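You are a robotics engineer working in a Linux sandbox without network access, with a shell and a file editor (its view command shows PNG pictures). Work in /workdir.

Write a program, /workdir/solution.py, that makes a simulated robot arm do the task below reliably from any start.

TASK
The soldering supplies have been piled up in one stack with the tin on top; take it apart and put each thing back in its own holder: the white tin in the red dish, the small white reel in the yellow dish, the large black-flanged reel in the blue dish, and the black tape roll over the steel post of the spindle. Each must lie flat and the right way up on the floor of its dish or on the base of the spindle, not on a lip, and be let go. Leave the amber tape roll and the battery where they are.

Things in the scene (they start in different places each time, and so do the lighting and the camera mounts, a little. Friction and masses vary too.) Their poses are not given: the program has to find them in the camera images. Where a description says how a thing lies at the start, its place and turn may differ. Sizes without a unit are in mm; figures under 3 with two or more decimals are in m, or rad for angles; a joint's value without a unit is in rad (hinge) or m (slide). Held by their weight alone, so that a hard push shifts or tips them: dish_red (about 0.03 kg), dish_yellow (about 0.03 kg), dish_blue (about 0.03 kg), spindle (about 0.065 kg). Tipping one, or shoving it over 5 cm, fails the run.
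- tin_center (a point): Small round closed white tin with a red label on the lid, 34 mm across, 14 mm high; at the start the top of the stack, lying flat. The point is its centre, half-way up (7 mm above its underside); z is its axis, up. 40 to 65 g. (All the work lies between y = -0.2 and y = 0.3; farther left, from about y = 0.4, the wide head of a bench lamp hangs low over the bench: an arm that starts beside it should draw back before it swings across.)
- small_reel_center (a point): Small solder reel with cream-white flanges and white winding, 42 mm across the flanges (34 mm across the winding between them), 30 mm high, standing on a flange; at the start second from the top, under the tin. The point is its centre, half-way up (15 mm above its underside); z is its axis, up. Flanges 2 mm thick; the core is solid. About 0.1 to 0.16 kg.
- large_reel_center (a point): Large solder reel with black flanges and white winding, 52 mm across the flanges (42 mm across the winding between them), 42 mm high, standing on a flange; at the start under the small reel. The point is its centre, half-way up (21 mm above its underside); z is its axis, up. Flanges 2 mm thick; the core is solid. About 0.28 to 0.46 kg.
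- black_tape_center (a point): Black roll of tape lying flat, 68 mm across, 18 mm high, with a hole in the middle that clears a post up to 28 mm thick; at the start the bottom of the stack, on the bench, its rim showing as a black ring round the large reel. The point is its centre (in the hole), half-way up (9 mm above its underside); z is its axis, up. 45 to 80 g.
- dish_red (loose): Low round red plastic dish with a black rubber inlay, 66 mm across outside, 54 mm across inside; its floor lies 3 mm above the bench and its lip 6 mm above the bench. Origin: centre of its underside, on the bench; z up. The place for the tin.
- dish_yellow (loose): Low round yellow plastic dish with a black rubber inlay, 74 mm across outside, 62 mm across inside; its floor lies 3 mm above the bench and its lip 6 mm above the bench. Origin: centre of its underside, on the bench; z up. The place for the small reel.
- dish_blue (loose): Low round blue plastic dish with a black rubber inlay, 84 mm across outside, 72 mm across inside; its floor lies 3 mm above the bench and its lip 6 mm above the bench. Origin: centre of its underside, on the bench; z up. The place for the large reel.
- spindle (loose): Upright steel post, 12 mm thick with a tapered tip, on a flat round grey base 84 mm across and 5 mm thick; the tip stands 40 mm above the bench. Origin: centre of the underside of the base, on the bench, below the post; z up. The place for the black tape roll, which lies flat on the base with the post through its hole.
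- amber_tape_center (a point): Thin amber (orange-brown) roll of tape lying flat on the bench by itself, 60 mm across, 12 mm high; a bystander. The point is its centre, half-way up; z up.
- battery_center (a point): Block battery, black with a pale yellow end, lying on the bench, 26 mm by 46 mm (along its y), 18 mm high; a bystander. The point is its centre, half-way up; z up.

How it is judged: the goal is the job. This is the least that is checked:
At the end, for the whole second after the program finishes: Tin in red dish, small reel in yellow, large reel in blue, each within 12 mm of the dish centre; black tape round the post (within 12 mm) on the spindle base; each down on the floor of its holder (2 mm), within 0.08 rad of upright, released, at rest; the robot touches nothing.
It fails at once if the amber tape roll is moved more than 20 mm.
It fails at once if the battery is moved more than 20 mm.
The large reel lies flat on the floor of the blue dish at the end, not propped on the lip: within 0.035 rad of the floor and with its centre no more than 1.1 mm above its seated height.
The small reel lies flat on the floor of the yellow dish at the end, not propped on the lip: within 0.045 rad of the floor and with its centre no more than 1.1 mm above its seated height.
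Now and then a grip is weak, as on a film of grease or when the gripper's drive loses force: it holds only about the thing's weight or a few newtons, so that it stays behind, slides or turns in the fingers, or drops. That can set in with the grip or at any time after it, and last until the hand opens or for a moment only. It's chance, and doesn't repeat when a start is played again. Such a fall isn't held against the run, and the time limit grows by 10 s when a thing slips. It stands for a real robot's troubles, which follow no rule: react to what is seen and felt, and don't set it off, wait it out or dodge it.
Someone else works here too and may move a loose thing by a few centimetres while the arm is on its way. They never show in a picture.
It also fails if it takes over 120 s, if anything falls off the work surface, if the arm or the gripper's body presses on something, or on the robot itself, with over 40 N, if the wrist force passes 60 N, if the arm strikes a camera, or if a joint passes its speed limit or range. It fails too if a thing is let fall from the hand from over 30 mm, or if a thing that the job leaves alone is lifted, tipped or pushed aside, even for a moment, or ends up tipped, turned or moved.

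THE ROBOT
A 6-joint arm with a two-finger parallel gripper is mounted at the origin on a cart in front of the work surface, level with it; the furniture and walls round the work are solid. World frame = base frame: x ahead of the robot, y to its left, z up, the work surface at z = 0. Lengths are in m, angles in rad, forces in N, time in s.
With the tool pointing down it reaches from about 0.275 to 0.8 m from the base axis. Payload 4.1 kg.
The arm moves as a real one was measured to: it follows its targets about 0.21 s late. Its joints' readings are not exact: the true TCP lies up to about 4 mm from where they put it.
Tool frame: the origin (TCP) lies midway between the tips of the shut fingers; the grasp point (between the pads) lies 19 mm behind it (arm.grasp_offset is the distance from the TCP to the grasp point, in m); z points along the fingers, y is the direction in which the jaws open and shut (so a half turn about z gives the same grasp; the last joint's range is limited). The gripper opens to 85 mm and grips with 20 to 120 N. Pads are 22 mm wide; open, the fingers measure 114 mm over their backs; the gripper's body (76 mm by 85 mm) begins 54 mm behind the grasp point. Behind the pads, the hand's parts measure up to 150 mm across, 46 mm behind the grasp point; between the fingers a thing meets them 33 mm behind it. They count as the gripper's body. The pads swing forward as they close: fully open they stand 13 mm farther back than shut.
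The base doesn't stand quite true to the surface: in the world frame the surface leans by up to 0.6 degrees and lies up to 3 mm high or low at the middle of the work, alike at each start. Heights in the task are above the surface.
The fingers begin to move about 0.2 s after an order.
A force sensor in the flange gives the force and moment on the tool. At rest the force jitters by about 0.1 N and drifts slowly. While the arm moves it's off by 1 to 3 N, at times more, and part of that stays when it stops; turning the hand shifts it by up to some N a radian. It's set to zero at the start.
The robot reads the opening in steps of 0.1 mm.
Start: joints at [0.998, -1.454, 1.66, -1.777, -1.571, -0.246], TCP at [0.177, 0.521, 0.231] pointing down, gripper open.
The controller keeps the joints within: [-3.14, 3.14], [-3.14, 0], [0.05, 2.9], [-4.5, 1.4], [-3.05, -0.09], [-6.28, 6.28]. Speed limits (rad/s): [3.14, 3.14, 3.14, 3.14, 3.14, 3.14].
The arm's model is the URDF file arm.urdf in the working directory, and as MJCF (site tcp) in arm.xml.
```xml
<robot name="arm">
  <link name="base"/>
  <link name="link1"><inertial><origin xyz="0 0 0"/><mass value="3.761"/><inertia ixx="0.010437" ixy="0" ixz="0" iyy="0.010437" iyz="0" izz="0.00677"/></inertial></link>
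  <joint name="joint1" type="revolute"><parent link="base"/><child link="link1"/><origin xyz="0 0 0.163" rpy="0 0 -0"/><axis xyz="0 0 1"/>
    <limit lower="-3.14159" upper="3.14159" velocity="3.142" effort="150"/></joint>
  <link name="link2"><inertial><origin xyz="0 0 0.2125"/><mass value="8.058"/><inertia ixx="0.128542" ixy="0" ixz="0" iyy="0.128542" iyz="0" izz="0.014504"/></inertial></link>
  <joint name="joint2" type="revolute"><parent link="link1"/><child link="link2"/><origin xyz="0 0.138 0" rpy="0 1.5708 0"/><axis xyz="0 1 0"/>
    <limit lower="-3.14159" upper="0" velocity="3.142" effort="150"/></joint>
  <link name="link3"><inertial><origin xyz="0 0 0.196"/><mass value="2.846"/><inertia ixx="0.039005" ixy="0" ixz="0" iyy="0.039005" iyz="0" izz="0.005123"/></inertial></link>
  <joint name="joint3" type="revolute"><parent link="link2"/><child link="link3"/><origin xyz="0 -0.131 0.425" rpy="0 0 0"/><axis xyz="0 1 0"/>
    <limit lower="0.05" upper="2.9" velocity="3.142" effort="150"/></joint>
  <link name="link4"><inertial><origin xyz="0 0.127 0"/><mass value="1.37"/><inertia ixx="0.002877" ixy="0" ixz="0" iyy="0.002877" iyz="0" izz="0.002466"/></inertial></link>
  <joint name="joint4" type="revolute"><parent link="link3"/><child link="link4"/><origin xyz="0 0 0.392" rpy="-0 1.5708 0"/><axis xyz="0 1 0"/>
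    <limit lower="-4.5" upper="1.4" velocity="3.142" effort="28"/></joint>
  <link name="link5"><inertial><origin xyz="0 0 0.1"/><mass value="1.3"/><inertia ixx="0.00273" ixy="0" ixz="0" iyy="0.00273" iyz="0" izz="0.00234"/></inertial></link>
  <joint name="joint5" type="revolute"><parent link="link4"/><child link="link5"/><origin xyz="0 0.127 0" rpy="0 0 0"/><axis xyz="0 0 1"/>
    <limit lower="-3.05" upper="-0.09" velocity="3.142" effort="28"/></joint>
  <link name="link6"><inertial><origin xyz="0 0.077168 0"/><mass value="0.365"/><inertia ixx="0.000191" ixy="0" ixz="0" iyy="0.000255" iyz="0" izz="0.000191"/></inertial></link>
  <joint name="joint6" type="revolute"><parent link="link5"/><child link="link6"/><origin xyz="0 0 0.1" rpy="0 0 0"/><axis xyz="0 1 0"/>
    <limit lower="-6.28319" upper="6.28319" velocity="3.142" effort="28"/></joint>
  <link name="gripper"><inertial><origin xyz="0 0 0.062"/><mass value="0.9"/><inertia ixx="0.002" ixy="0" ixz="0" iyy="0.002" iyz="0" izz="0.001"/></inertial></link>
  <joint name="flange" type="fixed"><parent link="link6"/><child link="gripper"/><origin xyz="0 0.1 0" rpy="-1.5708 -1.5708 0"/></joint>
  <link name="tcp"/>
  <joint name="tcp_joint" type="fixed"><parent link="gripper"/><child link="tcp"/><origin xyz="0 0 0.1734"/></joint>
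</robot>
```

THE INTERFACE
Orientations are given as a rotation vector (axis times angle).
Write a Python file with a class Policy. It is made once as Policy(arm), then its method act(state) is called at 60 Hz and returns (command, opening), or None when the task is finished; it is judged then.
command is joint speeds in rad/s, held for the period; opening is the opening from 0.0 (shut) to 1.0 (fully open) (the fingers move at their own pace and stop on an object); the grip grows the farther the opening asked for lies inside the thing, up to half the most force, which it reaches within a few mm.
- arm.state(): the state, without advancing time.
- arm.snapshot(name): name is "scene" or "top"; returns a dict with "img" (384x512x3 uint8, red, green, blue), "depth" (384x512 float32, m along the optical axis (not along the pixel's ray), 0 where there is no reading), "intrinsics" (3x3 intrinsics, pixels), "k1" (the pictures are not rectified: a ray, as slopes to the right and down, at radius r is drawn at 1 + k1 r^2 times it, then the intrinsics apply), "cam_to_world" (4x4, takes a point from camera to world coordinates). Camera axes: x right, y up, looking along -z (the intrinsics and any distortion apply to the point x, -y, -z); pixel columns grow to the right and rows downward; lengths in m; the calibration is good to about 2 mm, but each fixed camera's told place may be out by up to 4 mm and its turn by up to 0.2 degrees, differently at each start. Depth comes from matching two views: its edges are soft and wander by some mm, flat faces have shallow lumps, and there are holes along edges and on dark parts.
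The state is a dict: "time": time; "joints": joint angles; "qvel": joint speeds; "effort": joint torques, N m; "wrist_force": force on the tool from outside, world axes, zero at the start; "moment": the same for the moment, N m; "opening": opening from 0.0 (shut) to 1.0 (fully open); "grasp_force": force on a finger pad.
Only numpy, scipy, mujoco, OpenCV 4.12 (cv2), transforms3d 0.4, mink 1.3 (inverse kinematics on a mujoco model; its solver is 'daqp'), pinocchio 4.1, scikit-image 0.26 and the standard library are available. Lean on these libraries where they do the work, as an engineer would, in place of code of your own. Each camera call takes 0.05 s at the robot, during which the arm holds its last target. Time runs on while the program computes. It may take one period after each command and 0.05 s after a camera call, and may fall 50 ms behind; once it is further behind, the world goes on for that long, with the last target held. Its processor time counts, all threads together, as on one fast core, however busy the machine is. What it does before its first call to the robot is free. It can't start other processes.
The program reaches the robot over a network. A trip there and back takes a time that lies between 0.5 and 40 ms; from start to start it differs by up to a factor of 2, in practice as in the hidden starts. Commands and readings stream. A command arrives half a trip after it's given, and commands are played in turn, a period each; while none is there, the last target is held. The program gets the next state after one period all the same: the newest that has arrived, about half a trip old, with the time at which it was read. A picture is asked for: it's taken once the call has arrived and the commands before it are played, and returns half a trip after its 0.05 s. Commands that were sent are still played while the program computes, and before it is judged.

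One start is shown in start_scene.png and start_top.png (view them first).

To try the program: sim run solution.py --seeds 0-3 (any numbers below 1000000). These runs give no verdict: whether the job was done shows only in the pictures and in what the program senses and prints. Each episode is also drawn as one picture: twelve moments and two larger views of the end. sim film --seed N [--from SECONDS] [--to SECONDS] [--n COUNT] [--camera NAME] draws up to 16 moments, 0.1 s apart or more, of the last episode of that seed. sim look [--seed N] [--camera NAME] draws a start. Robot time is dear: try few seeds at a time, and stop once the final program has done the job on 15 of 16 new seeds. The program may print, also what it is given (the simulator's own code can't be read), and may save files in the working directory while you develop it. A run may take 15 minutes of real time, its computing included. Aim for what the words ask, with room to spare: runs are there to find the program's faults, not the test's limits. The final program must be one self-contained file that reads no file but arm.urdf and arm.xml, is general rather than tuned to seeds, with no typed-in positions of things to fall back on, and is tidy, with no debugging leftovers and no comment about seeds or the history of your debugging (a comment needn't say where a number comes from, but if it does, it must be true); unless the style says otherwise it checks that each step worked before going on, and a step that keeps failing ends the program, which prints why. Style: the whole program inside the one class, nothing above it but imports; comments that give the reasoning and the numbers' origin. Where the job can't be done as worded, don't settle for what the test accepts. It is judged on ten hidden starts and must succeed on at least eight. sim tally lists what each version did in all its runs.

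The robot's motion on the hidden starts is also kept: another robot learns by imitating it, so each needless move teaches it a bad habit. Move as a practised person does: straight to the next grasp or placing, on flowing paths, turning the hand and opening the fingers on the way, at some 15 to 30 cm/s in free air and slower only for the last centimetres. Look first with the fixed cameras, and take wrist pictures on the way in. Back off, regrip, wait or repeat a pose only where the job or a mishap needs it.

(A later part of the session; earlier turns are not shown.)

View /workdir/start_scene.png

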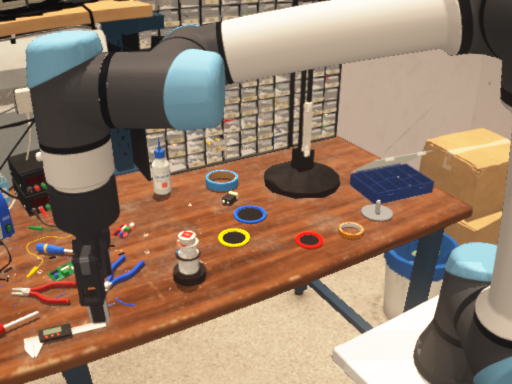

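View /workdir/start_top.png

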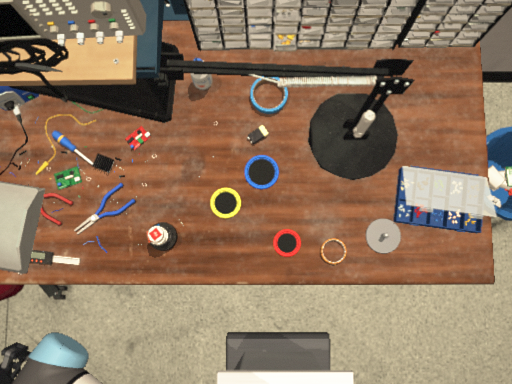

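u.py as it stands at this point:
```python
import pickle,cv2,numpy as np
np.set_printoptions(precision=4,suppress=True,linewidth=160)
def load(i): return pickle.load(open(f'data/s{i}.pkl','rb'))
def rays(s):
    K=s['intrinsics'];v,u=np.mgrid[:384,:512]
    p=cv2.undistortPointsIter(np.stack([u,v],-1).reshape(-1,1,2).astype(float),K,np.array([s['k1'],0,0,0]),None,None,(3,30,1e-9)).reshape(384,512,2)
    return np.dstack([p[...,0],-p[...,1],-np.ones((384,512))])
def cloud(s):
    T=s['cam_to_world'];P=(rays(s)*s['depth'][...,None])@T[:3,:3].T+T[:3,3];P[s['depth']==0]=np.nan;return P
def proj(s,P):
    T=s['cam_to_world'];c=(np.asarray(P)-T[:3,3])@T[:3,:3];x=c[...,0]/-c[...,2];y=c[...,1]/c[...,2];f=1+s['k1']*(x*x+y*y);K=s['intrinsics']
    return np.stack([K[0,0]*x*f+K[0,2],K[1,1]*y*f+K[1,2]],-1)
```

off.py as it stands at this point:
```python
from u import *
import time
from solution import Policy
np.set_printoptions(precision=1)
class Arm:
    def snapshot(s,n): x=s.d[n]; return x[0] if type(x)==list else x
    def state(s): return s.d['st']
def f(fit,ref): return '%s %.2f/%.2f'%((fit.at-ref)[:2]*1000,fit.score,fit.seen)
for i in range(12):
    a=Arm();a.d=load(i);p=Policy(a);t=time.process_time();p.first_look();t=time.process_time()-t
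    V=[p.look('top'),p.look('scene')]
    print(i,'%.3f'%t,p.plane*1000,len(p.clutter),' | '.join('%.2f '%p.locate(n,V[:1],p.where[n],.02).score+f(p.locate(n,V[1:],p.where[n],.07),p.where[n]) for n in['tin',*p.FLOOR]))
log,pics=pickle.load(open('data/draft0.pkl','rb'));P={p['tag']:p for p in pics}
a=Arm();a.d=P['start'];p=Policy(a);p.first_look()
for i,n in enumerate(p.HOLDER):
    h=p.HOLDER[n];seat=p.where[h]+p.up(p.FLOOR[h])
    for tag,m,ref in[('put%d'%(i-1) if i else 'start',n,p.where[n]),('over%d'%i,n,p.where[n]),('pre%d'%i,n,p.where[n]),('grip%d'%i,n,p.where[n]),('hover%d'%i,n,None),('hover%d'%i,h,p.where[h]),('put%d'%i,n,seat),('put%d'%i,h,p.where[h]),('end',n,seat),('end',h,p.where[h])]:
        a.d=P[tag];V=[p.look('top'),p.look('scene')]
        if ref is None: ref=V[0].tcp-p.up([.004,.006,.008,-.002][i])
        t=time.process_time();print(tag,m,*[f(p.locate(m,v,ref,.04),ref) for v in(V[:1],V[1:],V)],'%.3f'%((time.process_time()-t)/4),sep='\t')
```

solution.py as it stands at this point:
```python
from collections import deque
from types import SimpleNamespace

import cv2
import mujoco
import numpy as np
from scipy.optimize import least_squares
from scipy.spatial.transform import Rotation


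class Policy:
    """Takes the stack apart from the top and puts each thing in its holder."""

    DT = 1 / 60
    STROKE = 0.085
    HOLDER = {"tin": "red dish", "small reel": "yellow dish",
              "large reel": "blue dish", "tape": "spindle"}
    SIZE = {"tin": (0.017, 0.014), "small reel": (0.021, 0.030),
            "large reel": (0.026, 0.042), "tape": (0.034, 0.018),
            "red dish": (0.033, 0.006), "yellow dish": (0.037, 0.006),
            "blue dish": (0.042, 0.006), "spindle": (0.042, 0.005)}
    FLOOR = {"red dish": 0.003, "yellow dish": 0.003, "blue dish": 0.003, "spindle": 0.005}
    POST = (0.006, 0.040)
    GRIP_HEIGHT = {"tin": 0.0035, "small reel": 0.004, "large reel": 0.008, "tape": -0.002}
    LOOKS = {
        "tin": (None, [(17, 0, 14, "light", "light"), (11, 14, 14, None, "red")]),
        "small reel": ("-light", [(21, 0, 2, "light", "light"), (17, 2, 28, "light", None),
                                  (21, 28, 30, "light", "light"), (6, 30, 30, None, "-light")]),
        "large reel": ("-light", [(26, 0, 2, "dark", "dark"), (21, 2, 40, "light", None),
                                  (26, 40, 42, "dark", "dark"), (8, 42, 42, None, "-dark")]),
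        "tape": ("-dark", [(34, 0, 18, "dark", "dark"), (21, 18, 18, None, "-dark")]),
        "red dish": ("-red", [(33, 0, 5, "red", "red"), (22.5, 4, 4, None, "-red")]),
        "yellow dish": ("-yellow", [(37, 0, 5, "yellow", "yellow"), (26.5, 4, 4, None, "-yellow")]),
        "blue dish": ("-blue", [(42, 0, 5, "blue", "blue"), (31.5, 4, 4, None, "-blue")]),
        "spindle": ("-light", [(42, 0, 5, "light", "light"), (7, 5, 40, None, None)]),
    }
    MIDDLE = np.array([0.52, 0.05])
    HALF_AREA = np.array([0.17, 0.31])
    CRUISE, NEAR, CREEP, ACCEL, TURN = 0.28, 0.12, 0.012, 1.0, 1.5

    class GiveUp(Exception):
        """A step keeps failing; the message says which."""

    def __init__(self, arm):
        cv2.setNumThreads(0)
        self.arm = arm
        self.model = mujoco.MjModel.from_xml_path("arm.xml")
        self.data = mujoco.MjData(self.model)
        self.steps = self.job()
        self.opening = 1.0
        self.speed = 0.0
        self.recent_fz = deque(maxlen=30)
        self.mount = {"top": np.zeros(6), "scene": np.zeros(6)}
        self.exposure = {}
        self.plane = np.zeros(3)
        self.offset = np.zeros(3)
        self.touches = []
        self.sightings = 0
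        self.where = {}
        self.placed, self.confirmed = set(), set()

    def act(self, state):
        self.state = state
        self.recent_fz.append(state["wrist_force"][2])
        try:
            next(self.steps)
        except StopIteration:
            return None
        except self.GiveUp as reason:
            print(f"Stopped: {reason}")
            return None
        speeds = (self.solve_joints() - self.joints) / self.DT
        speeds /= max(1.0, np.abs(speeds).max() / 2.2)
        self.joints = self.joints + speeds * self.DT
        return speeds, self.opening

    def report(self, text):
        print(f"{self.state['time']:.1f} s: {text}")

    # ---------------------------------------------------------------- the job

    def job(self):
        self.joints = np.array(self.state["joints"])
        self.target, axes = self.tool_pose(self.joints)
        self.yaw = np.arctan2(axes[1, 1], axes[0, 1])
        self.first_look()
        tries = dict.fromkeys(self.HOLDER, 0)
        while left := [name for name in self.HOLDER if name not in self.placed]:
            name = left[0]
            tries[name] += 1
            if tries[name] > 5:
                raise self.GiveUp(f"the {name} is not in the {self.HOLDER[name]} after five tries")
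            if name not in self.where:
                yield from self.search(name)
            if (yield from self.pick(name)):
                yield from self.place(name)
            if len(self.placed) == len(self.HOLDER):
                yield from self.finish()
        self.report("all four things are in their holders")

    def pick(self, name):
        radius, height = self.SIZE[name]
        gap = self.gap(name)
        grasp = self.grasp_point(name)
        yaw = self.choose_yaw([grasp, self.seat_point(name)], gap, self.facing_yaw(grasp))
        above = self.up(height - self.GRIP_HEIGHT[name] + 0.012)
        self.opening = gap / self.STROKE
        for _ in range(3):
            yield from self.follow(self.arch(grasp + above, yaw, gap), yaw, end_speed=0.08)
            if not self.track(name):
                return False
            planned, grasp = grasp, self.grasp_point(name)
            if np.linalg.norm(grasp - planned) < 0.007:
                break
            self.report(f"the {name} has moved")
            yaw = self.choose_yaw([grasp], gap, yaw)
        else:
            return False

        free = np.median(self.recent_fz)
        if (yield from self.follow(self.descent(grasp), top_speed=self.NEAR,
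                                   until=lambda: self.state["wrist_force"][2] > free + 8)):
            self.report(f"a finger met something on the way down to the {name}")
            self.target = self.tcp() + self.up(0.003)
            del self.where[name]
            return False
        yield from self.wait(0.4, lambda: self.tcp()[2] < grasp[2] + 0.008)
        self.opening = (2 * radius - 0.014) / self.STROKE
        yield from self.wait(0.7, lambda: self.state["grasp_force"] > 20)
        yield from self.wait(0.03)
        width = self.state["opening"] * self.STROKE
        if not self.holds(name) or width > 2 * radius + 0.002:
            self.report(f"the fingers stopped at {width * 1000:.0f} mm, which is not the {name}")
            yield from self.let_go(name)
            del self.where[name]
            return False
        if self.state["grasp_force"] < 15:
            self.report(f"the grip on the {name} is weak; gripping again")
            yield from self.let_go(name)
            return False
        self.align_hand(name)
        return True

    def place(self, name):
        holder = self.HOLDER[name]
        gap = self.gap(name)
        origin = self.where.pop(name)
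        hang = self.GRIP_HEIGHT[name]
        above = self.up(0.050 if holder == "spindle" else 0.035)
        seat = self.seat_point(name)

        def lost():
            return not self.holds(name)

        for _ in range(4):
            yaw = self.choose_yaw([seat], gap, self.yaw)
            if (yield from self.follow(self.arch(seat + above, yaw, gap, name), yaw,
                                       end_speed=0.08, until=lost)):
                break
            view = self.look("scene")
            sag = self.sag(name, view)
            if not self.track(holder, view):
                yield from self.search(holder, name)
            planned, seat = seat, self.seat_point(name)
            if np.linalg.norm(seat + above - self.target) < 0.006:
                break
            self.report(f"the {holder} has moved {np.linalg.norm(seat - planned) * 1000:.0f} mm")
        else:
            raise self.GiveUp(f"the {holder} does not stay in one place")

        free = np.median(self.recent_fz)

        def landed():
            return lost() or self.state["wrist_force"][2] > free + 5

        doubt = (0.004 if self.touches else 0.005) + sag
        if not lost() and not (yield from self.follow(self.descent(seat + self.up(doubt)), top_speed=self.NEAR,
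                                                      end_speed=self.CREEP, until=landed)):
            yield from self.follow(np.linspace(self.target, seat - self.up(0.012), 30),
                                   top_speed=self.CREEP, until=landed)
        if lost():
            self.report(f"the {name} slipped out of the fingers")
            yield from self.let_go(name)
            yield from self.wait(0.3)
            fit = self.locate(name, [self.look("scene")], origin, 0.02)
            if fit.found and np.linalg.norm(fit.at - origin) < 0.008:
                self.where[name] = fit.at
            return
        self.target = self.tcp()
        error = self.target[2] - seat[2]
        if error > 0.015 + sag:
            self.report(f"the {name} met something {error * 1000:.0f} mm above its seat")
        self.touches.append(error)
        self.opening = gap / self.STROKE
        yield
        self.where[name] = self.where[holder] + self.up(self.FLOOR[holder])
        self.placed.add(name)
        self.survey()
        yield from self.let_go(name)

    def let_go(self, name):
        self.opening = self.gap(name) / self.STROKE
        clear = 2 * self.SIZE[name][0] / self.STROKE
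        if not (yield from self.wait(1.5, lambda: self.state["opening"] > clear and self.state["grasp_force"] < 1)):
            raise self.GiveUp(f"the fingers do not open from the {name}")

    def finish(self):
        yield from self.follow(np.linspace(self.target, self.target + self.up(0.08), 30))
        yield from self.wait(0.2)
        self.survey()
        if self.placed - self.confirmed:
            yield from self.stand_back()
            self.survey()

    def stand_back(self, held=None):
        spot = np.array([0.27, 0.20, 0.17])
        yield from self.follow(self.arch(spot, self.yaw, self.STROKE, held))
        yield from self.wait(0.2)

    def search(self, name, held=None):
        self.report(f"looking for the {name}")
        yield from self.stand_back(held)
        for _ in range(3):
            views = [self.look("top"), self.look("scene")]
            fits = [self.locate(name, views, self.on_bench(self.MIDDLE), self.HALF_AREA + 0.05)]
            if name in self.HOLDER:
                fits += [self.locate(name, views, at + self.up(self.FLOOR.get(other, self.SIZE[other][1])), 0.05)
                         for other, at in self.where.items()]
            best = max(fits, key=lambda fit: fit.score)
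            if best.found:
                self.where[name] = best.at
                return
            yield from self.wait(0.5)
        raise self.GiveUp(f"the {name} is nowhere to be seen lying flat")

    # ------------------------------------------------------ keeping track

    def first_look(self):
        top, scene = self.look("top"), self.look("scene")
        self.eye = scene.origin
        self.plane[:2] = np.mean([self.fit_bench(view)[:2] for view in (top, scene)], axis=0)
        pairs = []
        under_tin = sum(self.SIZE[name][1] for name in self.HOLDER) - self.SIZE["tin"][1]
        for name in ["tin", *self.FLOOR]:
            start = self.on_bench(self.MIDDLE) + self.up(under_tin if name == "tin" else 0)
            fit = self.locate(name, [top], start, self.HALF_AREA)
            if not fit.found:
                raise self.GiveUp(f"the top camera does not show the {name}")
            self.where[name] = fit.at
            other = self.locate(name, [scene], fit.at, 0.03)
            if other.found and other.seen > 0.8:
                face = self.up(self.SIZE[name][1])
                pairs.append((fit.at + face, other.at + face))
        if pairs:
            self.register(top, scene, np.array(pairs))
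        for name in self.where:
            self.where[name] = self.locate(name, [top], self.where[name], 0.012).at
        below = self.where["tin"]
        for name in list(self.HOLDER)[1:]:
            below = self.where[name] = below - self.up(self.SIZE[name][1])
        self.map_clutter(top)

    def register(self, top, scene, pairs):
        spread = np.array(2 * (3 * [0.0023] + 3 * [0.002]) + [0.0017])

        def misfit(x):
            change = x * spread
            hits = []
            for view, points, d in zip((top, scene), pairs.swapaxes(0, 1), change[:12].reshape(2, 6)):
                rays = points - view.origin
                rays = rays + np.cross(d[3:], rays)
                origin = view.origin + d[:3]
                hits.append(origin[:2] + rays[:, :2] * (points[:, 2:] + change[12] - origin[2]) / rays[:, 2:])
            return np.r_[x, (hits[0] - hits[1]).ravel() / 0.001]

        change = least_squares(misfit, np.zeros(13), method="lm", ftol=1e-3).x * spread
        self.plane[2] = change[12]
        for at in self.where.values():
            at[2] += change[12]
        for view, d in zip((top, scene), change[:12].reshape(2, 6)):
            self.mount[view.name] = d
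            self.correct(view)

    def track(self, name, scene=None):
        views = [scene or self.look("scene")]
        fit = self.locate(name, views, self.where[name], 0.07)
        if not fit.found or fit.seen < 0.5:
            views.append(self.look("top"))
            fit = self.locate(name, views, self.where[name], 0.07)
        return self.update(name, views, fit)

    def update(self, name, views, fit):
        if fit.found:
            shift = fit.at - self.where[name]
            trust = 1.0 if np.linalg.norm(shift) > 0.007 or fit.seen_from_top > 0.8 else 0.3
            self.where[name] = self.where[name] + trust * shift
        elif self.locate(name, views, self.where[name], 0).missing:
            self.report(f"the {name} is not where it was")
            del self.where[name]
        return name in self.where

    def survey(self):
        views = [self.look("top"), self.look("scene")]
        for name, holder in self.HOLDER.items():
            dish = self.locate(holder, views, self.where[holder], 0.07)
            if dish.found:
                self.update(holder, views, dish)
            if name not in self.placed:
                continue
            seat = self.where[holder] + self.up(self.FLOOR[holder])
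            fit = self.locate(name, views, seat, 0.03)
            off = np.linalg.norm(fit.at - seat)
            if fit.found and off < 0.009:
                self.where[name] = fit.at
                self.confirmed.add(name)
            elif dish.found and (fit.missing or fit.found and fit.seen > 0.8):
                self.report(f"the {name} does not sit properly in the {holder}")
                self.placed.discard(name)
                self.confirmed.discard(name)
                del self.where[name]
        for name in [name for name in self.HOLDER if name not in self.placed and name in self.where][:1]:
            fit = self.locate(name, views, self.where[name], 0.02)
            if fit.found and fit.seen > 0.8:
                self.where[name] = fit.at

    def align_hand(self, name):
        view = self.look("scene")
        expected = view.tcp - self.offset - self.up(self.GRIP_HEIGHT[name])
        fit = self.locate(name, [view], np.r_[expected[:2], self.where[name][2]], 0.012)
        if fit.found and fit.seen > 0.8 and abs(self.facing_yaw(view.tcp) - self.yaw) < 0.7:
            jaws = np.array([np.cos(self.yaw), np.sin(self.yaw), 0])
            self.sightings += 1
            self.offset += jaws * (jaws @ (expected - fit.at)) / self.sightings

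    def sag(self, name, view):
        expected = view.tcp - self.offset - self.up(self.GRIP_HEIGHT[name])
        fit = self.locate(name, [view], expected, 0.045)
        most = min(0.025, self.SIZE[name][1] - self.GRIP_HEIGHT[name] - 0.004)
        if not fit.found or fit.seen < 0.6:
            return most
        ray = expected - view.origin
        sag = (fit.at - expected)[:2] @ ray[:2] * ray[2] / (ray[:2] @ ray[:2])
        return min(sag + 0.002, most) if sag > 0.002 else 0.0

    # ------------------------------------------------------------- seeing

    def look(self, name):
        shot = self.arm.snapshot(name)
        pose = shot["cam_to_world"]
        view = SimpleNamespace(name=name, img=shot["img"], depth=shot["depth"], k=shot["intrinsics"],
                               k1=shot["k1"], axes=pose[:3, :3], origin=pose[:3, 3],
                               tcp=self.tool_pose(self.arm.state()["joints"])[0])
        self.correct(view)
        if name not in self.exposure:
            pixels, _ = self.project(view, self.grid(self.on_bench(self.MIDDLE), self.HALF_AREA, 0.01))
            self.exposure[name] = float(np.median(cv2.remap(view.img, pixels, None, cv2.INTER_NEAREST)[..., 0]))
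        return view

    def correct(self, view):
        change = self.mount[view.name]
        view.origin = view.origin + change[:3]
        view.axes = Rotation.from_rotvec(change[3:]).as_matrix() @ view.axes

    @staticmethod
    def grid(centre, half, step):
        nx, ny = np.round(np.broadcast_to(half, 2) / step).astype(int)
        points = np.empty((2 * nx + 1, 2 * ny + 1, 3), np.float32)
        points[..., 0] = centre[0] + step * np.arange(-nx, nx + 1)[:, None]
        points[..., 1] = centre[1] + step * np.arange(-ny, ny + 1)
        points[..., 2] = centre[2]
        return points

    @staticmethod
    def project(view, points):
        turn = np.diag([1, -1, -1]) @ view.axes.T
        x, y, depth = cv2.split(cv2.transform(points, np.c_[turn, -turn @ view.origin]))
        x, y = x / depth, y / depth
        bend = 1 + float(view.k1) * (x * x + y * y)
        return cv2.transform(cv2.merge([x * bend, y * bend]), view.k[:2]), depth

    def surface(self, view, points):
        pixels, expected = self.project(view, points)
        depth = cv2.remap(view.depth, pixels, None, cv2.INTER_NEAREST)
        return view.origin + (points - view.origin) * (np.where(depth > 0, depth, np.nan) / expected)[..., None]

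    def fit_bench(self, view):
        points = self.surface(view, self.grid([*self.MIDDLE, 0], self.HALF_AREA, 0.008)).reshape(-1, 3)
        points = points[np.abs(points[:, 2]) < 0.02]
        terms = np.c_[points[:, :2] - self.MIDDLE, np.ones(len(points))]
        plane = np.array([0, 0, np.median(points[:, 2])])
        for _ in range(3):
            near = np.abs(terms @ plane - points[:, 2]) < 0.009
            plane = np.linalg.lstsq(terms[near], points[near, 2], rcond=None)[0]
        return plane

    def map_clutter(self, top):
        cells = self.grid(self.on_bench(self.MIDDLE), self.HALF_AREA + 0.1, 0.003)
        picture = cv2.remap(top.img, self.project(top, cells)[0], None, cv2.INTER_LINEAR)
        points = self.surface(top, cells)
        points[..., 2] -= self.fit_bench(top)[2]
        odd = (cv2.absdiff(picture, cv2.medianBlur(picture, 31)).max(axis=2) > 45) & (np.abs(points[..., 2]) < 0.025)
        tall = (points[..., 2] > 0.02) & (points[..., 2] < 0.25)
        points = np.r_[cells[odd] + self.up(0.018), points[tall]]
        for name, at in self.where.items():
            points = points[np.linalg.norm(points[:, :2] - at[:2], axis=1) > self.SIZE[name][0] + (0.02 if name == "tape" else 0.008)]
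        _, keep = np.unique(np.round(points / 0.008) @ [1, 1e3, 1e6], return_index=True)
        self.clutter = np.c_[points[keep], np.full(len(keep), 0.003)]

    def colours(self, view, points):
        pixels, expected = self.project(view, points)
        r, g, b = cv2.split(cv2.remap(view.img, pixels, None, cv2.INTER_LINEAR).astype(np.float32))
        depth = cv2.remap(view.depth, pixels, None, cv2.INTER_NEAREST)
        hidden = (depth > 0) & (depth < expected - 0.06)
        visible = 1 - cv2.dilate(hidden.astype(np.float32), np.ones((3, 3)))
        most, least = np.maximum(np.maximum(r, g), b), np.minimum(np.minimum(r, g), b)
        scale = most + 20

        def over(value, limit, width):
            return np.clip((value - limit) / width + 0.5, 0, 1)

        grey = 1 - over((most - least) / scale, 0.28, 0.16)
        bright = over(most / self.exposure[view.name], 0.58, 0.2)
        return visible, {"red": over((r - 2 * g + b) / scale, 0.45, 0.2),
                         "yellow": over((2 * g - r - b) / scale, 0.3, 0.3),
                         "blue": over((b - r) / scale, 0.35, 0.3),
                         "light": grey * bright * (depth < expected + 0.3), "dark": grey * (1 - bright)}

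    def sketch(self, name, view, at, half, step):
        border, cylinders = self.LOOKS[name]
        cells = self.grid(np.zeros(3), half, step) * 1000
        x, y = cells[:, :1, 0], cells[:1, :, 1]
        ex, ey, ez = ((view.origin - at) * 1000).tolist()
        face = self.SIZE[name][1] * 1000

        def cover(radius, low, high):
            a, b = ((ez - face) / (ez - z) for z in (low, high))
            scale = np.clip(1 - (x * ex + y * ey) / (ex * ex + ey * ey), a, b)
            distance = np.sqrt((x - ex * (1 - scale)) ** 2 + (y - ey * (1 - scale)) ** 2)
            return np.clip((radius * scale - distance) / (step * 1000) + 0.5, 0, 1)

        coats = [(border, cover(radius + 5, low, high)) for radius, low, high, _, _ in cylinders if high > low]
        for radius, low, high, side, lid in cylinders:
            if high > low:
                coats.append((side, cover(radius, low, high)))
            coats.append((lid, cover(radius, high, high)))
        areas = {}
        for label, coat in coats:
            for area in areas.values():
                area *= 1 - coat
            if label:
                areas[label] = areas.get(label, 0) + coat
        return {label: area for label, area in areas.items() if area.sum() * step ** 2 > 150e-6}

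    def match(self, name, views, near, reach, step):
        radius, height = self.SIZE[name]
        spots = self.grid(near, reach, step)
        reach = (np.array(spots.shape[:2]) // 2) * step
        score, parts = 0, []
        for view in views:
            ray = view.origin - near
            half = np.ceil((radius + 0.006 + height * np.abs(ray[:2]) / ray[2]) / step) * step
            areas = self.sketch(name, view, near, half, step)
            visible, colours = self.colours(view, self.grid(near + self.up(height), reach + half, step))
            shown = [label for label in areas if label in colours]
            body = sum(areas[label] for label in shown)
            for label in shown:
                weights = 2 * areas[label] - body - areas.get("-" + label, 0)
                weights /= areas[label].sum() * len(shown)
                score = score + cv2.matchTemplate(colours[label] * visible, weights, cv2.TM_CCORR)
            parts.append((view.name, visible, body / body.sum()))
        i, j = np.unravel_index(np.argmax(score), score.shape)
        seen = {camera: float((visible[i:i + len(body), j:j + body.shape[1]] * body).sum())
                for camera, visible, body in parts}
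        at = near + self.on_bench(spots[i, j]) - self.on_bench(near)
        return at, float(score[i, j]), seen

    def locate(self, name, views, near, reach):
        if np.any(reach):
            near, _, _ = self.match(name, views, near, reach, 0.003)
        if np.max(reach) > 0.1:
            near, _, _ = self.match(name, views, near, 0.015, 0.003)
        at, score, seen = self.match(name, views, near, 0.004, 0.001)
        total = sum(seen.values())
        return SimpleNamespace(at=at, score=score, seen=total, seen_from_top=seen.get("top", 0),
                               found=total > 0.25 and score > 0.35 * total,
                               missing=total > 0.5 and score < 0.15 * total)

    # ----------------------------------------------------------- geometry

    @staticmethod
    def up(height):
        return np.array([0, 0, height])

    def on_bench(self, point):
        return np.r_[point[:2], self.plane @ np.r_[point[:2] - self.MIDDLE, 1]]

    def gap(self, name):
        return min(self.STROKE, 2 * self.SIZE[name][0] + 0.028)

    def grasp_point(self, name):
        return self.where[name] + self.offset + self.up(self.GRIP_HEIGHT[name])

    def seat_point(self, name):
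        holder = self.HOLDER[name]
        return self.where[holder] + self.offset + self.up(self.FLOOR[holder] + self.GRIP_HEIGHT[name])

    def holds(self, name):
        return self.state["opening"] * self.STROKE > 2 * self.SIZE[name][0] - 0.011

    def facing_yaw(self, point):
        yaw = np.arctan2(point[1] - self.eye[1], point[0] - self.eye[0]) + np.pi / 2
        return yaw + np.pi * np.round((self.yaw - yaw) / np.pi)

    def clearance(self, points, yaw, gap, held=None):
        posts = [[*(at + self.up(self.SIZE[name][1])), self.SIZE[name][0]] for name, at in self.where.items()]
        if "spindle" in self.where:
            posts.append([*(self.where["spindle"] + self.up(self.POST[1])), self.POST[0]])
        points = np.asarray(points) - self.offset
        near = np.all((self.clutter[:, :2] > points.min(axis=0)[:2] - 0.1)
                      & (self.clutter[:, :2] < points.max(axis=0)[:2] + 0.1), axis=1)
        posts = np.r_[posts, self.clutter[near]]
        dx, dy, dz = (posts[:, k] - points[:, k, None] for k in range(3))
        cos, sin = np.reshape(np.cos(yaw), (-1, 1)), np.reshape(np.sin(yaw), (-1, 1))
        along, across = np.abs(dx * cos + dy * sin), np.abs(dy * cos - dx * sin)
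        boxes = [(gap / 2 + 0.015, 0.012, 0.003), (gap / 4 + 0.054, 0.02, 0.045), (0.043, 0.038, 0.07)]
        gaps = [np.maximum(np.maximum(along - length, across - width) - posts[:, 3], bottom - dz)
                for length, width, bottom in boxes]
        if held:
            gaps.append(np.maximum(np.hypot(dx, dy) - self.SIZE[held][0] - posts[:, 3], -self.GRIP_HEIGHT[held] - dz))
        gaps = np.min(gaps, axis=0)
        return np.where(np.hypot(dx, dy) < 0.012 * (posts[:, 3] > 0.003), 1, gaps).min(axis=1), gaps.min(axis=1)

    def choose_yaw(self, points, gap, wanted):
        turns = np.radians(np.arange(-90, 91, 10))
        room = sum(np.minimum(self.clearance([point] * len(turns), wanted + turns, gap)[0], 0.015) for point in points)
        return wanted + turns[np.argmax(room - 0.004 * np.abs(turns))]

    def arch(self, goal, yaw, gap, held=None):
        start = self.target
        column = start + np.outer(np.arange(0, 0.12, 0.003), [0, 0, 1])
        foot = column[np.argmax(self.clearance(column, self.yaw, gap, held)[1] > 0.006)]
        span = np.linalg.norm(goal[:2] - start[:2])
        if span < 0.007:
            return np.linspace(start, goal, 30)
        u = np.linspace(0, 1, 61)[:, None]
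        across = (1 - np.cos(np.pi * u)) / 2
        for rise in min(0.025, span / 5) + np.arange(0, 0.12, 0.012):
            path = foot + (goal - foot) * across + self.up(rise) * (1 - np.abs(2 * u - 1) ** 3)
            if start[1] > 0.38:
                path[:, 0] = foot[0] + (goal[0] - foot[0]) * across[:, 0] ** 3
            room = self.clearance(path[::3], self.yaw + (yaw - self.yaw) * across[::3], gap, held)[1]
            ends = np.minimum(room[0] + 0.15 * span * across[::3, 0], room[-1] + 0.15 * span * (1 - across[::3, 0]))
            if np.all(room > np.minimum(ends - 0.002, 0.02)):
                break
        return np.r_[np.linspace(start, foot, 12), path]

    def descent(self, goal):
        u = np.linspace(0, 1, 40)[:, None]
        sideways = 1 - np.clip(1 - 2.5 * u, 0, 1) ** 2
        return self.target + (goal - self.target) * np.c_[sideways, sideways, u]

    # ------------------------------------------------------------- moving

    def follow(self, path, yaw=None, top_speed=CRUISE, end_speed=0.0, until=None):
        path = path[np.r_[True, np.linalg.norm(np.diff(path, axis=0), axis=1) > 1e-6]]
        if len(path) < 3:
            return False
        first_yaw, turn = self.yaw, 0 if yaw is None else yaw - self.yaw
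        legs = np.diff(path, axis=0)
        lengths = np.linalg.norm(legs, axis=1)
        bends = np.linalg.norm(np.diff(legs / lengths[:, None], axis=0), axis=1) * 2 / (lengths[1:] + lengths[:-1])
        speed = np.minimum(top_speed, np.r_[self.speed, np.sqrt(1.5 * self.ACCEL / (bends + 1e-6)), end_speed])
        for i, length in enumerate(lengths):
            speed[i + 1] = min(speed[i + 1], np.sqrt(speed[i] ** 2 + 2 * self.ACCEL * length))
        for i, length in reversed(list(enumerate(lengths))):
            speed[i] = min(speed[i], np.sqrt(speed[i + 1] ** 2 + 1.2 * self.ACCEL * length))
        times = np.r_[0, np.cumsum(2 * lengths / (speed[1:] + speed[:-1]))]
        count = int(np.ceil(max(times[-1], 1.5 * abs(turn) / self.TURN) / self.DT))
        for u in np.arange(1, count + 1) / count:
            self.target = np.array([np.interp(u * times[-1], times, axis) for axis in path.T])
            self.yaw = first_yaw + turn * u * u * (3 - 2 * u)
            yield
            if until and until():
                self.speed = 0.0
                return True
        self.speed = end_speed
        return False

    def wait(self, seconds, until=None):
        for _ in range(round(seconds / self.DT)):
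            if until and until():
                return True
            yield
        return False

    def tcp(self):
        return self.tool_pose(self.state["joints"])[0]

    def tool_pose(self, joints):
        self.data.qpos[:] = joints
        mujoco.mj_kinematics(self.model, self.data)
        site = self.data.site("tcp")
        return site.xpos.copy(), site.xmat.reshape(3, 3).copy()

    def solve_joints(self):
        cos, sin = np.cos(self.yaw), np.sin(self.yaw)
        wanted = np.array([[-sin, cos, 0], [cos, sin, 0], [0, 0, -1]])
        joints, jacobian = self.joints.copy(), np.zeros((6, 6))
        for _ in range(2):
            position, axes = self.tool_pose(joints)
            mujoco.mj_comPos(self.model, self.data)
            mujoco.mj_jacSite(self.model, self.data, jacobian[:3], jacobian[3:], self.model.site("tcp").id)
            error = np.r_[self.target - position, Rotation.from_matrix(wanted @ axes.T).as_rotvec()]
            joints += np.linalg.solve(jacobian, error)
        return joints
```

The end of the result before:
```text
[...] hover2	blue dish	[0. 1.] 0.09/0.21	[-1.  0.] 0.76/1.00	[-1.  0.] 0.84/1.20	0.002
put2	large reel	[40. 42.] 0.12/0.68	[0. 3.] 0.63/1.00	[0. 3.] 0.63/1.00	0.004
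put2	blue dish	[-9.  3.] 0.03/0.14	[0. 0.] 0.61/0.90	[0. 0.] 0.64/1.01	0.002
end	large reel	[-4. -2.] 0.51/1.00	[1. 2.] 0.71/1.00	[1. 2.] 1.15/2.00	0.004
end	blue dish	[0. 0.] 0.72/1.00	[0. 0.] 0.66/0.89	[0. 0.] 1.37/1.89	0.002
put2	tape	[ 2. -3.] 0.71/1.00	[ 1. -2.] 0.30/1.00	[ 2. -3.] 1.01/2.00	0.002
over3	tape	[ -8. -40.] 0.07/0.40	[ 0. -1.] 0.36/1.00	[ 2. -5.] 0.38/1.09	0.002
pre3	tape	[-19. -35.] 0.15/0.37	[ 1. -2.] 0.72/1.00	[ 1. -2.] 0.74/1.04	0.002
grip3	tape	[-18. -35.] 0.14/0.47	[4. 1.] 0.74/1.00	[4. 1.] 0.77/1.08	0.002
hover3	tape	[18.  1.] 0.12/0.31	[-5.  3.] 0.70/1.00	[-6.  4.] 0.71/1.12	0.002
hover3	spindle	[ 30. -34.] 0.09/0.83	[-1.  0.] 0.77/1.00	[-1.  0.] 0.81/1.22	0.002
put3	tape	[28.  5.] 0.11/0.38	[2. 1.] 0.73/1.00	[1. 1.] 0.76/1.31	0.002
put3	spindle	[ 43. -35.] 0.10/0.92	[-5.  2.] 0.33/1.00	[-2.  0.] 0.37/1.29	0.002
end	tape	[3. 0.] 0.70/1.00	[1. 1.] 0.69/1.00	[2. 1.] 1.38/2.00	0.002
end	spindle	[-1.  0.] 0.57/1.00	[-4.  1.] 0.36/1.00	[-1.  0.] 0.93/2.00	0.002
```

```bash
cd /workdir; cat > ed.py <<'E'
import re
def swap(name,new,f='solution.py'):
    s=open(f).read()
    m=re.search(r'^    def %s\(.*?(?=^    (?:def |@|# ---)|\Z)'%name,s,re.S|re.M);assert m,name
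    open(f,'w').write(s[:m.start()]+new.strip('\n')+'\n\n'+s[m.end():])
def rep(a,b,f='solution.py'):
    s=open(f).read();assert s.count(a)==1,(a,s.count(a));open(f,'w').write(s.replace(a,b))
E
cat > e1.py <<'E'
from ed import *
swap('colours','''
    def colours(self, view, points):
        pixels, expected = self.project(view, points)
        r, g, b = cv2.split(cv2.remap(view.img, pixels, None, cv2.INTER_LINEAR).astype(np.float32))
        depth = cv2.remap(view.depth, pixels, None, cv2.INTER_NEAREST)
        depth[depth == 0] = np.nan
        visible = 1 - cv2.dilate((depth < expected - 0.06).astype(np.float32), np.ones((3, 3)))
        heights = view.origin[2] + (points[..., 2] - view.origin[2]) * depth / expected
        most, least = np.maximum(np.maximum(r, g), b), np.minimum(np.minimum(r, g), b)
        scale, wood = most + 20, self.exposure[view.name]

        def over(value, limit, width):
            return np.clip((value - limit) / width + 0.5, 0, 1)

        return visible, heights, {
            "red": over((r - 2 * g + b) / scale, 0.45, 0.2),
            "yellow": over((2 * g - r - b) / scale, 0.3, 0.3),
            "blue": over((b - r) / scale, 0.35, 0.3),
            "light": over(0.28, (most - least) / scale, 0.16) * over(r / wood, 0.58, 0.2),
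            "dark": over(0.33, (r - b) / scale, 0.12) * over(0.72, r / wood, 0.2)}
''')
swap('match','''
    def match(self, name, views, near, reach, step):
        radius, height = self.SIZE[name]
        spots = self.grid(near, reach, step)
        reach = (np.array(spots.shape[:2]) // 2) * step
        total, parts = 0, []
        for view in views:
            ray = view.origin - near
            half = np.ceil((radius + 0.006 + height * np.abs(ray[:2]) / ray[2]) / step) * step
            areas = self.sketch(name, view, near, half, step)
            visible, heights, colours = self.colours(view, self.grid(near + self.up(height), reach + half, step))
            shown = [colour for colour in areas if colour in colours]
            body = sum(areas[colour] for colour in shown)
            for colour in shown:
                area = areas[colour]
                weights = (2 * area - body - areas.get("-" + colour, 0)) / area.sum()
                scores = cv2.matchTemplate(colours[colour] * visible, weights, cv2.TM_CCORR)
                total = total + scores / len(shown)
                in_view = visible * np.where(np.isnan(heights), colours[colour], 1)
                parts.append((view.name, colour, 1 / len(shown), scores, in_view, area / area.sum()))
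            if step > 0.001:
                too_low = (heights < near[2] - 0.015).astype(np.float32)
                total = total - cv2.matchTemplate(too_low, body / body.sum(), cv2.TM_CCORR)
        i, j = np.unravel_index(np.argmax(total), total.shape)
        return near + self.on_bench(spots[i, j]) - self.on_bench(near), [
            SimpleNamespace(camera=camera, colour=colour, share=share, score=float(scores[i, j]),
                            seen=float((in_view[i:i + len(area), j:j + area.shape[1]] * area).sum()))
            for camera, colour, share, scores, in_view, area in parts]
''')
swap('locate','''
    def locate(self, name, views, near, reach):
        at = near
        if np.any(reach):
            at, _ = self.match(name, views, at, reach, 0.003)
        if np.max(reach) > 0.1:
            at, _ = self.match(name, views, at, 0.015, 0.003)
        at, parts = self.match(name, views, at, 0.004, 0.001)
        score = sum(part.share * part.score for part in parts)
        seen = sum(part.share * part.seen for part in parts)
        own = {label for *_, side, lid in self.LOOKS[name][1] for label in (side, lid) if label and label[0] != "-"}
        agreed = (own == {part.colour for part in parts if part.score > 0.12}
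                  and all(part.score > 0.12 for part in parts if part.seen > 0.7))
        enough = 0.18 if "dish" in name or np.linalg.norm(at - near) < 0.007 else 0.4
        return SimpleNamespace(at=at, score=score, seen=seen,
                               seen_from_top=sum(part.share * part.seen for part in parts if part.camera == "top"),
                               found=agreed and score > max(enough, 0.35 * seen),
                               missing=seen > 0.3 and score < 0.2 * seen)
''')
E
python3 e1.py; sed -i "s|'%s %.2f/%.2f'%((fit.at-ref)\[:2\]\*1000,fit.score,fit.seen)|'%s %.2f/%.2f%s'%((fit.at-ref)[:2]*1000,fit.score,fit.seen,'F' if fit.found else 'M' if fit.missing else '?')|" off.py; python3 off.py
cat > mkdev.py <<'E'
import sys
extra=open(sys.argv[1]).read() if len(sys.argv)>1 else ''
open('dev.py','w').write(open('solution.py').read().replace('class Policy:','class Base:')+'''
import pickle
np.set_printoptions(precision=1,suppress=True)
class Policy(Base):
    def __init__(s,arm):
        super().__init__(arm);s.log=[];s.pics=[];s.notes=[]
    def look(s,n):
        v=super().look(n);s.pics.append((s.state['time'],vars(v),{k:x.copy() for k,x in s.where.items()}));return v
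    def sag(s,n,v):
        r=super().sag(n,v);s.notes.append('sag %.1f'%(r*1000));return r
    def align_hand(s,n):
        r=super().align_hand(n);s.notes.append('\\n  %.1f %s w%.1f yaw%.0f off%s'%(s.state['time'],n,s.state['opening']*85,np.degrees(s.yaw-s.facing_yaw(s.target)),s.offset*1000));return r
    def job(s):
        try: yield from super().job()
        except s.GiveUp as e: print('GIVEUP',e)
        print(*s.notes);print('touches',np.array(s.touches)*1000)
        yield from s.stand_back()
        V=[s.look('top'),s.look('scene')];o=[]
        for n,h in s.HOLDER.items():
            d=s.locate(h,V,s.where.get(h,s.on_bench(s.MIDDLE)),.07);f=s.locate(n,V,d.at+s.up(s.FLOOR[h]),.03);o.append('%s%s'%((f.at-d.at)[:2]*1000,'' if f.found and d.found else 'BAD'))
        print('FINAL',*o)
    def act(s,st):
        r=super().act(st)
        s.log.append(np.r_[st['time'],s.target,s.tcp(),st['wrist_force'],st['opening']*85,st['grasp_force'],s.opening*85,s.yaw])
        if r is None:
            tag='%.6f'%s.eye[0];print('TAG',tag);pickle.dump((np.array(s.log),s.pics,dict(plane=s.plane,exposure=s.exposure,offset=s.offset,clutter=s.clutter,eye=s.eye)),open('data/t'+tag,'wb'))
        return r
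'''+extra)
E
cat > go.sh <<'E'
python3 mkdev.py $2; sim run dev.py --seeds $1 > out.txt; awk '/^seed.*:.*(ran|fail|s\))/{s=$2;sub(":","",s)} /TAG/{system("mv data/t"$2" data/r"s".pkl")}' out.txt; grep -vE "TAG|printed:|drawn" out.txt | sed 's/(forces smoothed.*limit)//'
E
bash go.sh 0-3
```

```text
0 0.076 [ 6.7 -4.1 -0.4] 1970 0.68 [ 0. -1.] 0.60/0.84F | 0.89 [ 0. -1.] 0.83/1.00F | 0.86 [ 1. -1.] 0.84/1.00F | 0.87 [-1.  0.] 0.80/1.00F | 0.95 [-1.  0.] 0.96/1.00F
1 0.064 [ 2.  -1.6  0.2] 1847 0.67 [-1.  0.] 0.50/0.78F | 0.89 [1. 0.] 0.82/1.00F | 0.85 [ 0. -1.] 0.82/1.00F | 0.87 [0. 1.] 0.78/1.00F | 0.97 [-1.  0.] 0.93/1.00F
2 0.062 [ 6.3 -3.4 -0.6] 1979 0.67 [0. 0.] 0.72/0.95F | 0.89 [0. 0.] 0.84/1.00F | 0.84 [0. 0.] 0.83/1.00F | 0.87 [-1.  0.] 0.81/1.00F | 0.98 [-1.  0.] 0.94/1.00F
3 0.064 [ 6.6 -6.9  0.1] 1942 0.69 [0. 0.] 0.68/0.92F | 0.89 [0. 0.] 0.85/1.00F | 0.81 [0. 0.] 0.83/1.00F | 0.84 [-1.  0.] 0.79/1.00F | 0.95 [0. 0.] 0.90/0.95F
4 0.061 [ 8.2 -6.4  0.4] 1972 0.66 [0. 1.] 0.65/0.75F | 0.87 [-1.  1.] 0.85/1.00F | 0.85 [ 1. -1.] 0.82/1.00F | 0.87 [0. 0.] 0.82/1.00F | 0.96 [1. 0.] 0.93/1.00F
5 0.061 [ 1.7 -4.4 -0.4] 1906 0.69 [-1.  1.] 0.52/0.98F | 0.85 [ 1. -1.] 0.77/1.00F | 0.84 [0. 0.] 0.77/1.00F | 0.84 [-1.  1.] 0.76/1.00F | 0.97 [0. 0.] 0.93/1.00F
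6 0.064 [ 7.1 -8.3  0.7] 1900 0.71 [ 1. -1.] 0.75/0.87F | 0.84 [1. 0.] 0.82/1.00F | 0.88 [ 0. -1.] 0.80/1.00F | 0.87 [0. 0.] 0.84/1.00F | 0.95 [0. 0.] 0.96/1.00F
7 0.061 [ 5.  -6.9 -0.2] 1835 0.71 [0. 0.] 0.53/0.98F | 0.89 [0. 1.] 0.82/1.00F | 0.85 [0. 0.] 0.82/1.00F | 0.88 [-1.  1.] 0.75/1.00F | 0.97 [0. 0.] 0.93/1.00F
8 0.060 [ 8.4 -5.6  0.4] 1922 0.66 [-1.  0.] 0.57/0.95F | 0.79 [ 1. -1.] 0.83/1.00F | 0.83 [1. 0.] 0.81/1.00F | 0.83 [1. 0.] 0.77/1.00F | 0.97 [ 1. -1.] 0.92/1.00F
9 0.063 [ 4.5 -6.7 -0.1] 1970 0.67 [ 0. -1.] 0.66/0.98F | 0.88 [ 0. -1.] 0.85/1.00F | 0.86 [0. 0.] 0.81/1.00F | 0.86 [0. 0.] 0.80/1.00F | 0.96 [1. 1.] 0.95/1.00F
10 0.062 [ 4.8 -2.6  0.2] 1968 0.65 [ 0. -2.] 0.52/0.54F | 0.87 [1. 0.] 0.85/1.00F | 0.85 [ 1. -1.] 0.80/1.00F | 0.85 [0. 0.] 0.83/1.00F | 0.97 [1. 0.] 0.92/1.00F
11 0.066 [ 3.6 -8.1 -0. ] 2011 0.71 [ 1. -1.] 0.73/0.98F | 0.88 [1. 0.] 0.85/1.00F | 0.85 [0. 1.] 0.60/0.76F | 0.89 [0. 0.] 0.78/1.00F | 0.97 [0. 1.] 0.95/1.00F
start	tin	[0. 0.] 0.68/1.00F	[0. 0.] 0.60/0.84F	[0. 0.] 1.29/1.83F	0.003
over0	tin	[ 43. -16.] 0.04/0.05?	[ 0. -1.] 0.63/0.91F	[ 0. -1.] 0.63/0.91F	0.003
pre0	tin	[ 43. -19.] 0.06/0.06?	[ 0. -1.] 0.63/0.82F	[ 0. -1.] 0.63/0.82F	0.003
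grip0	tin	[ 43. -18.] 0.07/0.08?	[2. 2.] 0.64/0.84F	[2. 2.] 0.64/0.84F	0.003
hover0	tin	[35. 32.] 0.10/0.15?	[-7.  4.] 0.62/0.77F	[-7.  4.] 0.65/0.80F	0.003
hover0	red dish	[0. 0.] 0.20/0.22F	[0. 0.] 0.84/1.00F	[0. 0.] 1.04/1.22F	0.003
put0	tin	[35. -6.] 0.21/0.24?	[1. 1.] 0.64/0.96F	[1. 1.] 0.64/1.02F	0.003
put0	red dish	[0. 0.] 0.10/0.14?	[-1.  0.] 0.68/0.97F	[-1.  0.] 0.78/1.10F	0.002
end	tin	[1. 1.] 0.68/0.99F	[1. 1.] 0.66/0.98F	[1. 1.] 1.34/1.98F	0.003
end	red dish	[0. 0.] 0.78/1.00F	[0. 0.] 0.70/0.99F	[0. 0.] 1.47/1.99F	0.002
put0	small reel	[3. 4.] 0.49/0.95F	[ 0. -1.] 0.73/0.96F	[-1.  2.] 1.13/1.93F	0.003
over1	small reel	[-37. -34.] 0.02/0.03?	[-2.  1.] 0.72/0.97F	[-2.  1.] 0.72/0.97F	0.003
pre1	small reel	[ 43. -22.] 0.12/0.17?	[-2.  0.] 0.72/0.98F	[-2.  0.] 0.72/0.98F	0.003
grip1	small reel	[ 43. -21.] 0.09/0.09?	[-25.  12.] 0.69/1.00F	[-25.  12.] 0.69/1.00F	0.003
hover1	small reel	[ 4. 39.] 0.14/0.21?	[-6. 10.] 0.66/0.93F	[-6. 10.] 0.66/0.93F	0.003
hover1	yellow dish	[27. 26.] 0.00/0.00?	[0. 0.] 0.84/1.00F	[0. 0.] 0.84/1.00F	0.003
put1	small reel	[ 26. -27.] 0.17/0.29?	[0. 4.] 0.77/1.00F	[0. 4.] 0.77/1.00F	0.003
put1	yellow dish	[ 4. 19.] 0.00/0.00?	[0. 0.] 0.67/0.99F	[0. 0.] 0.67/0.99F	0.003
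end	small reel	[2. 4.] 0.58/0.98F	[1. 4.] 0.77/0.98F	[1. 4.] 1.34/1.95F	0.003
end	yellow dish	[0. 1.] 0.86/1.00F	[0. 0.] 0.70/1.00F	[0. 0.] 1.55/2.00F	0.003
put1	large reel	[ 3. -2.] 0.87/1.00?	[-1.  0.] 0.53/0.92F	[0. 0.] 1.38/1.91F	0.005
over2	large reel	[ -2. -43.] 0.37/0.43?	[-1. -1.] 0.71/0.96F	[-1. -1.] 0.71/0.96F	0.005
pre2	large reel	[-15. -43.] 0.53/0.56?	[ 0. -2.] 0.84/0.98F	[ 0. -2.] 0.88/1.02F	0.005
grip2	large reel	[-15. -43.] 0.48/0.59?	[2. 2.] 0.75/0.99F	[2. 2.] 0.75/0.99F	0.005
hover2	large reel	[-8. 22.] 0.23/0.29?	[-6.  3.] 0.71/0.98F	[-7.  4.] 0.71/0.98F	0.005
hover2	blue dish	[0. 1.] 0.09/0.10?	[-1.  0.] 0.76/1.00F	[-1.  0.] 0.84/1.09F	0.003
put2	large reel	[39. 40.] 0.17/0.46?	[1. 2.] 0.78/0.98F	[1. 2.] 0.78/0.98F	0.005
put2	blue dish	[-9.  3.] 0.03/0.04?	[0. 0.] 0.61/0.89F	[0. 0.] 0.64/0.93F	0.003
end	large reel	[ -6. -12.] 0.91/1.00?	[1. 2.] 0.84/0.99F	[2. 2.] 1.67/1.99F	0.005
end	blue dish	[0. 0.] 0.72/1.00F	[0. 0.] 0.66/0.88F	[0. 0.] 1.37/1.88F	0.003
put2	tape	[ 2. -2.] 0.87/1.00F	[ 1. -2.] 0.68/0.98F	[ 2. -2.] 1.55/1.98F	0.003
over3	tape	[ -6. -42.] 0.07/0.35?	[ 1. -2.] 0.69/0.99F	[ 1. -3.] 0.68/1.05F	0.003
pre3	tape	[-15. -36.] 0.16/0.40?	[ 1. -2.] 0.81/0.99F	[ 1. -2.] 0.83/1.03F	0.003
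grip3	tape	[-15. -35.] 0.20/0.46?	[4. 1.] 0.81/0.99F	[4. 1.] 0.86/1.07F	0.003
hover3	tape	[ -7. -14.] 0.07/0.30?	[-6.  3.] 0.82/0.92F	[-6.  3.] 0.82/1.05F	0.003
hover3	spindle	[ 30. -34.] 0.09/0.61M	[-1.  0.] 0.77/1.00F	[-1.  0.] 0.81/1.07F	0.003
put3	tape	[34. 11.] 0.13/0.24?	[2. 1.] 0.80/0.99F	[1. 1.] 0.82/1.28F	0.003
put3	spindle	[ 43. -43.] 0.10/0.82M	[-5.  2.] 0.33/1.00?	[-2.  0.] 0.37/1.08?	0.003
end	tape	[3. 0.] 0.85/1.00F	[1. 1.] 0.85/1.00F	[3. 1.] 1.67/2.00F	0.003
end	spindle	[-1.  0.] 0.57/1.00F	[-4.  1.] 0.36/0.99F	[-1.  0.] 0.93/1.98F	0.003
seed 0: ran (23.2 s, 0.15 s of it while the program computed)
  peaks : {'wrist_N': 34.9, 'joint_speed': 0.51}
    19.8 s: all four things are in their holders
    
      3.4 tin w31.0 yaw0 off[-0. -0.  0.] sag 0.0 
      8.2 small reel w37.1 yaw20 off[-0.2 -1.4  0. ] sag 0.0 
      12.4 large reel w47.5 yaw0 off[ 0. -1.  0.] sag 0.0 
      16.6 tape w64.9 yaw10 off[ 0.2 -0.5  0. ] sag 0.0
    touches [6.  1.  1.3 0.8]
    FINAL [ 0. -1.] [0. 1.] [-1. -1.] [ 0. -1.]
seed 1: ran (24.06 s, 0.14 s of it while the program computed)
  peaks : {'wrist_N': 26.11, 'joint_speed': 0.49}
    20.8 s: all four things are in their holders
    
      3.9 tin w30.8 yaw0 off[-1.9 -2.7  0. ] sag 0.0 
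      8.7 small reel w37.1 yaw0 off[0. 0. 0.] sag 0.0 
      13.2 large reel w47.1 yaw10 off[-0.4 -0.9  0. ] sag 0.0 
      17.4 tape w64.7 yaw-0 off[-0.7 -1.4  0. ] sag 0.0
    touches [1.4 0.8 1.1 0.6]
    FINAL [ 0. -1.] [1. 2.] [1. 3.] [1. 2.]
seed 2: ran (25.51 s, 0.17 s of it while the program computed)
  peaks : {'wrist_N': 21.85, 'joint_speed': 0.49}; upsets: ['dish_red was moved 19 mm at 2.3 s']
    4.8 s: the red dish has moved 18 mm
    21.9 s: all four things are in their holders
    
      3.7 tin w31.0 yaw0 off[-1.9 -3.1  0. ] sag 0.0 sag 4.2 
      8.9 small reel w37.1 yaw0 off[-3.6 -5.8  0. ] sag 0.0 
      13.9 large reel w47.3 yaw-0 off[-3.1 -5.   0. ] sag 0.0 
      18.8 tape w64.9 yaw-90 off[-3.1 -5.   0. ] sag 0.0
    touches [1.4 1.7 0.7 0.6]
    FINAL [0. 0.] [ 0. -3.] [-2. -1.] [ 1. -1.]
seed 3: ran (26.68 s, 0.12 s of it while the program computed)
  peaks : {'wrist_N': 25.9, 'joint_speed': 0.64}; upsets: ['dish_red was moved 25 mm at 2.0 s']
    4.3 s: the red dish has moved 25 mm
    23.4 s: all four things are in their holders
    
      2.8 tin w31.0 yaw10 off[-0.3 -1.2  0. ] sag 0.0 sag 0.0 
      9.4 small reel w37.2 yaw-0 off[-1.4 -3.6  0. ] sag 0.0 
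      14.4 large reel w47.5 yaw0 off[-1.  -2.8  0. ] sag 0.0 
      20.2 tape w64.5 yaw-0 off[-0.9 -2.5  0. ] sag 0.0
    touches [0.2 0.6 0.8 5.2]
    FINAL [ 0. -2.] [ 1. -3.] [-2. -3.] [-1. -2.]
4 run
```

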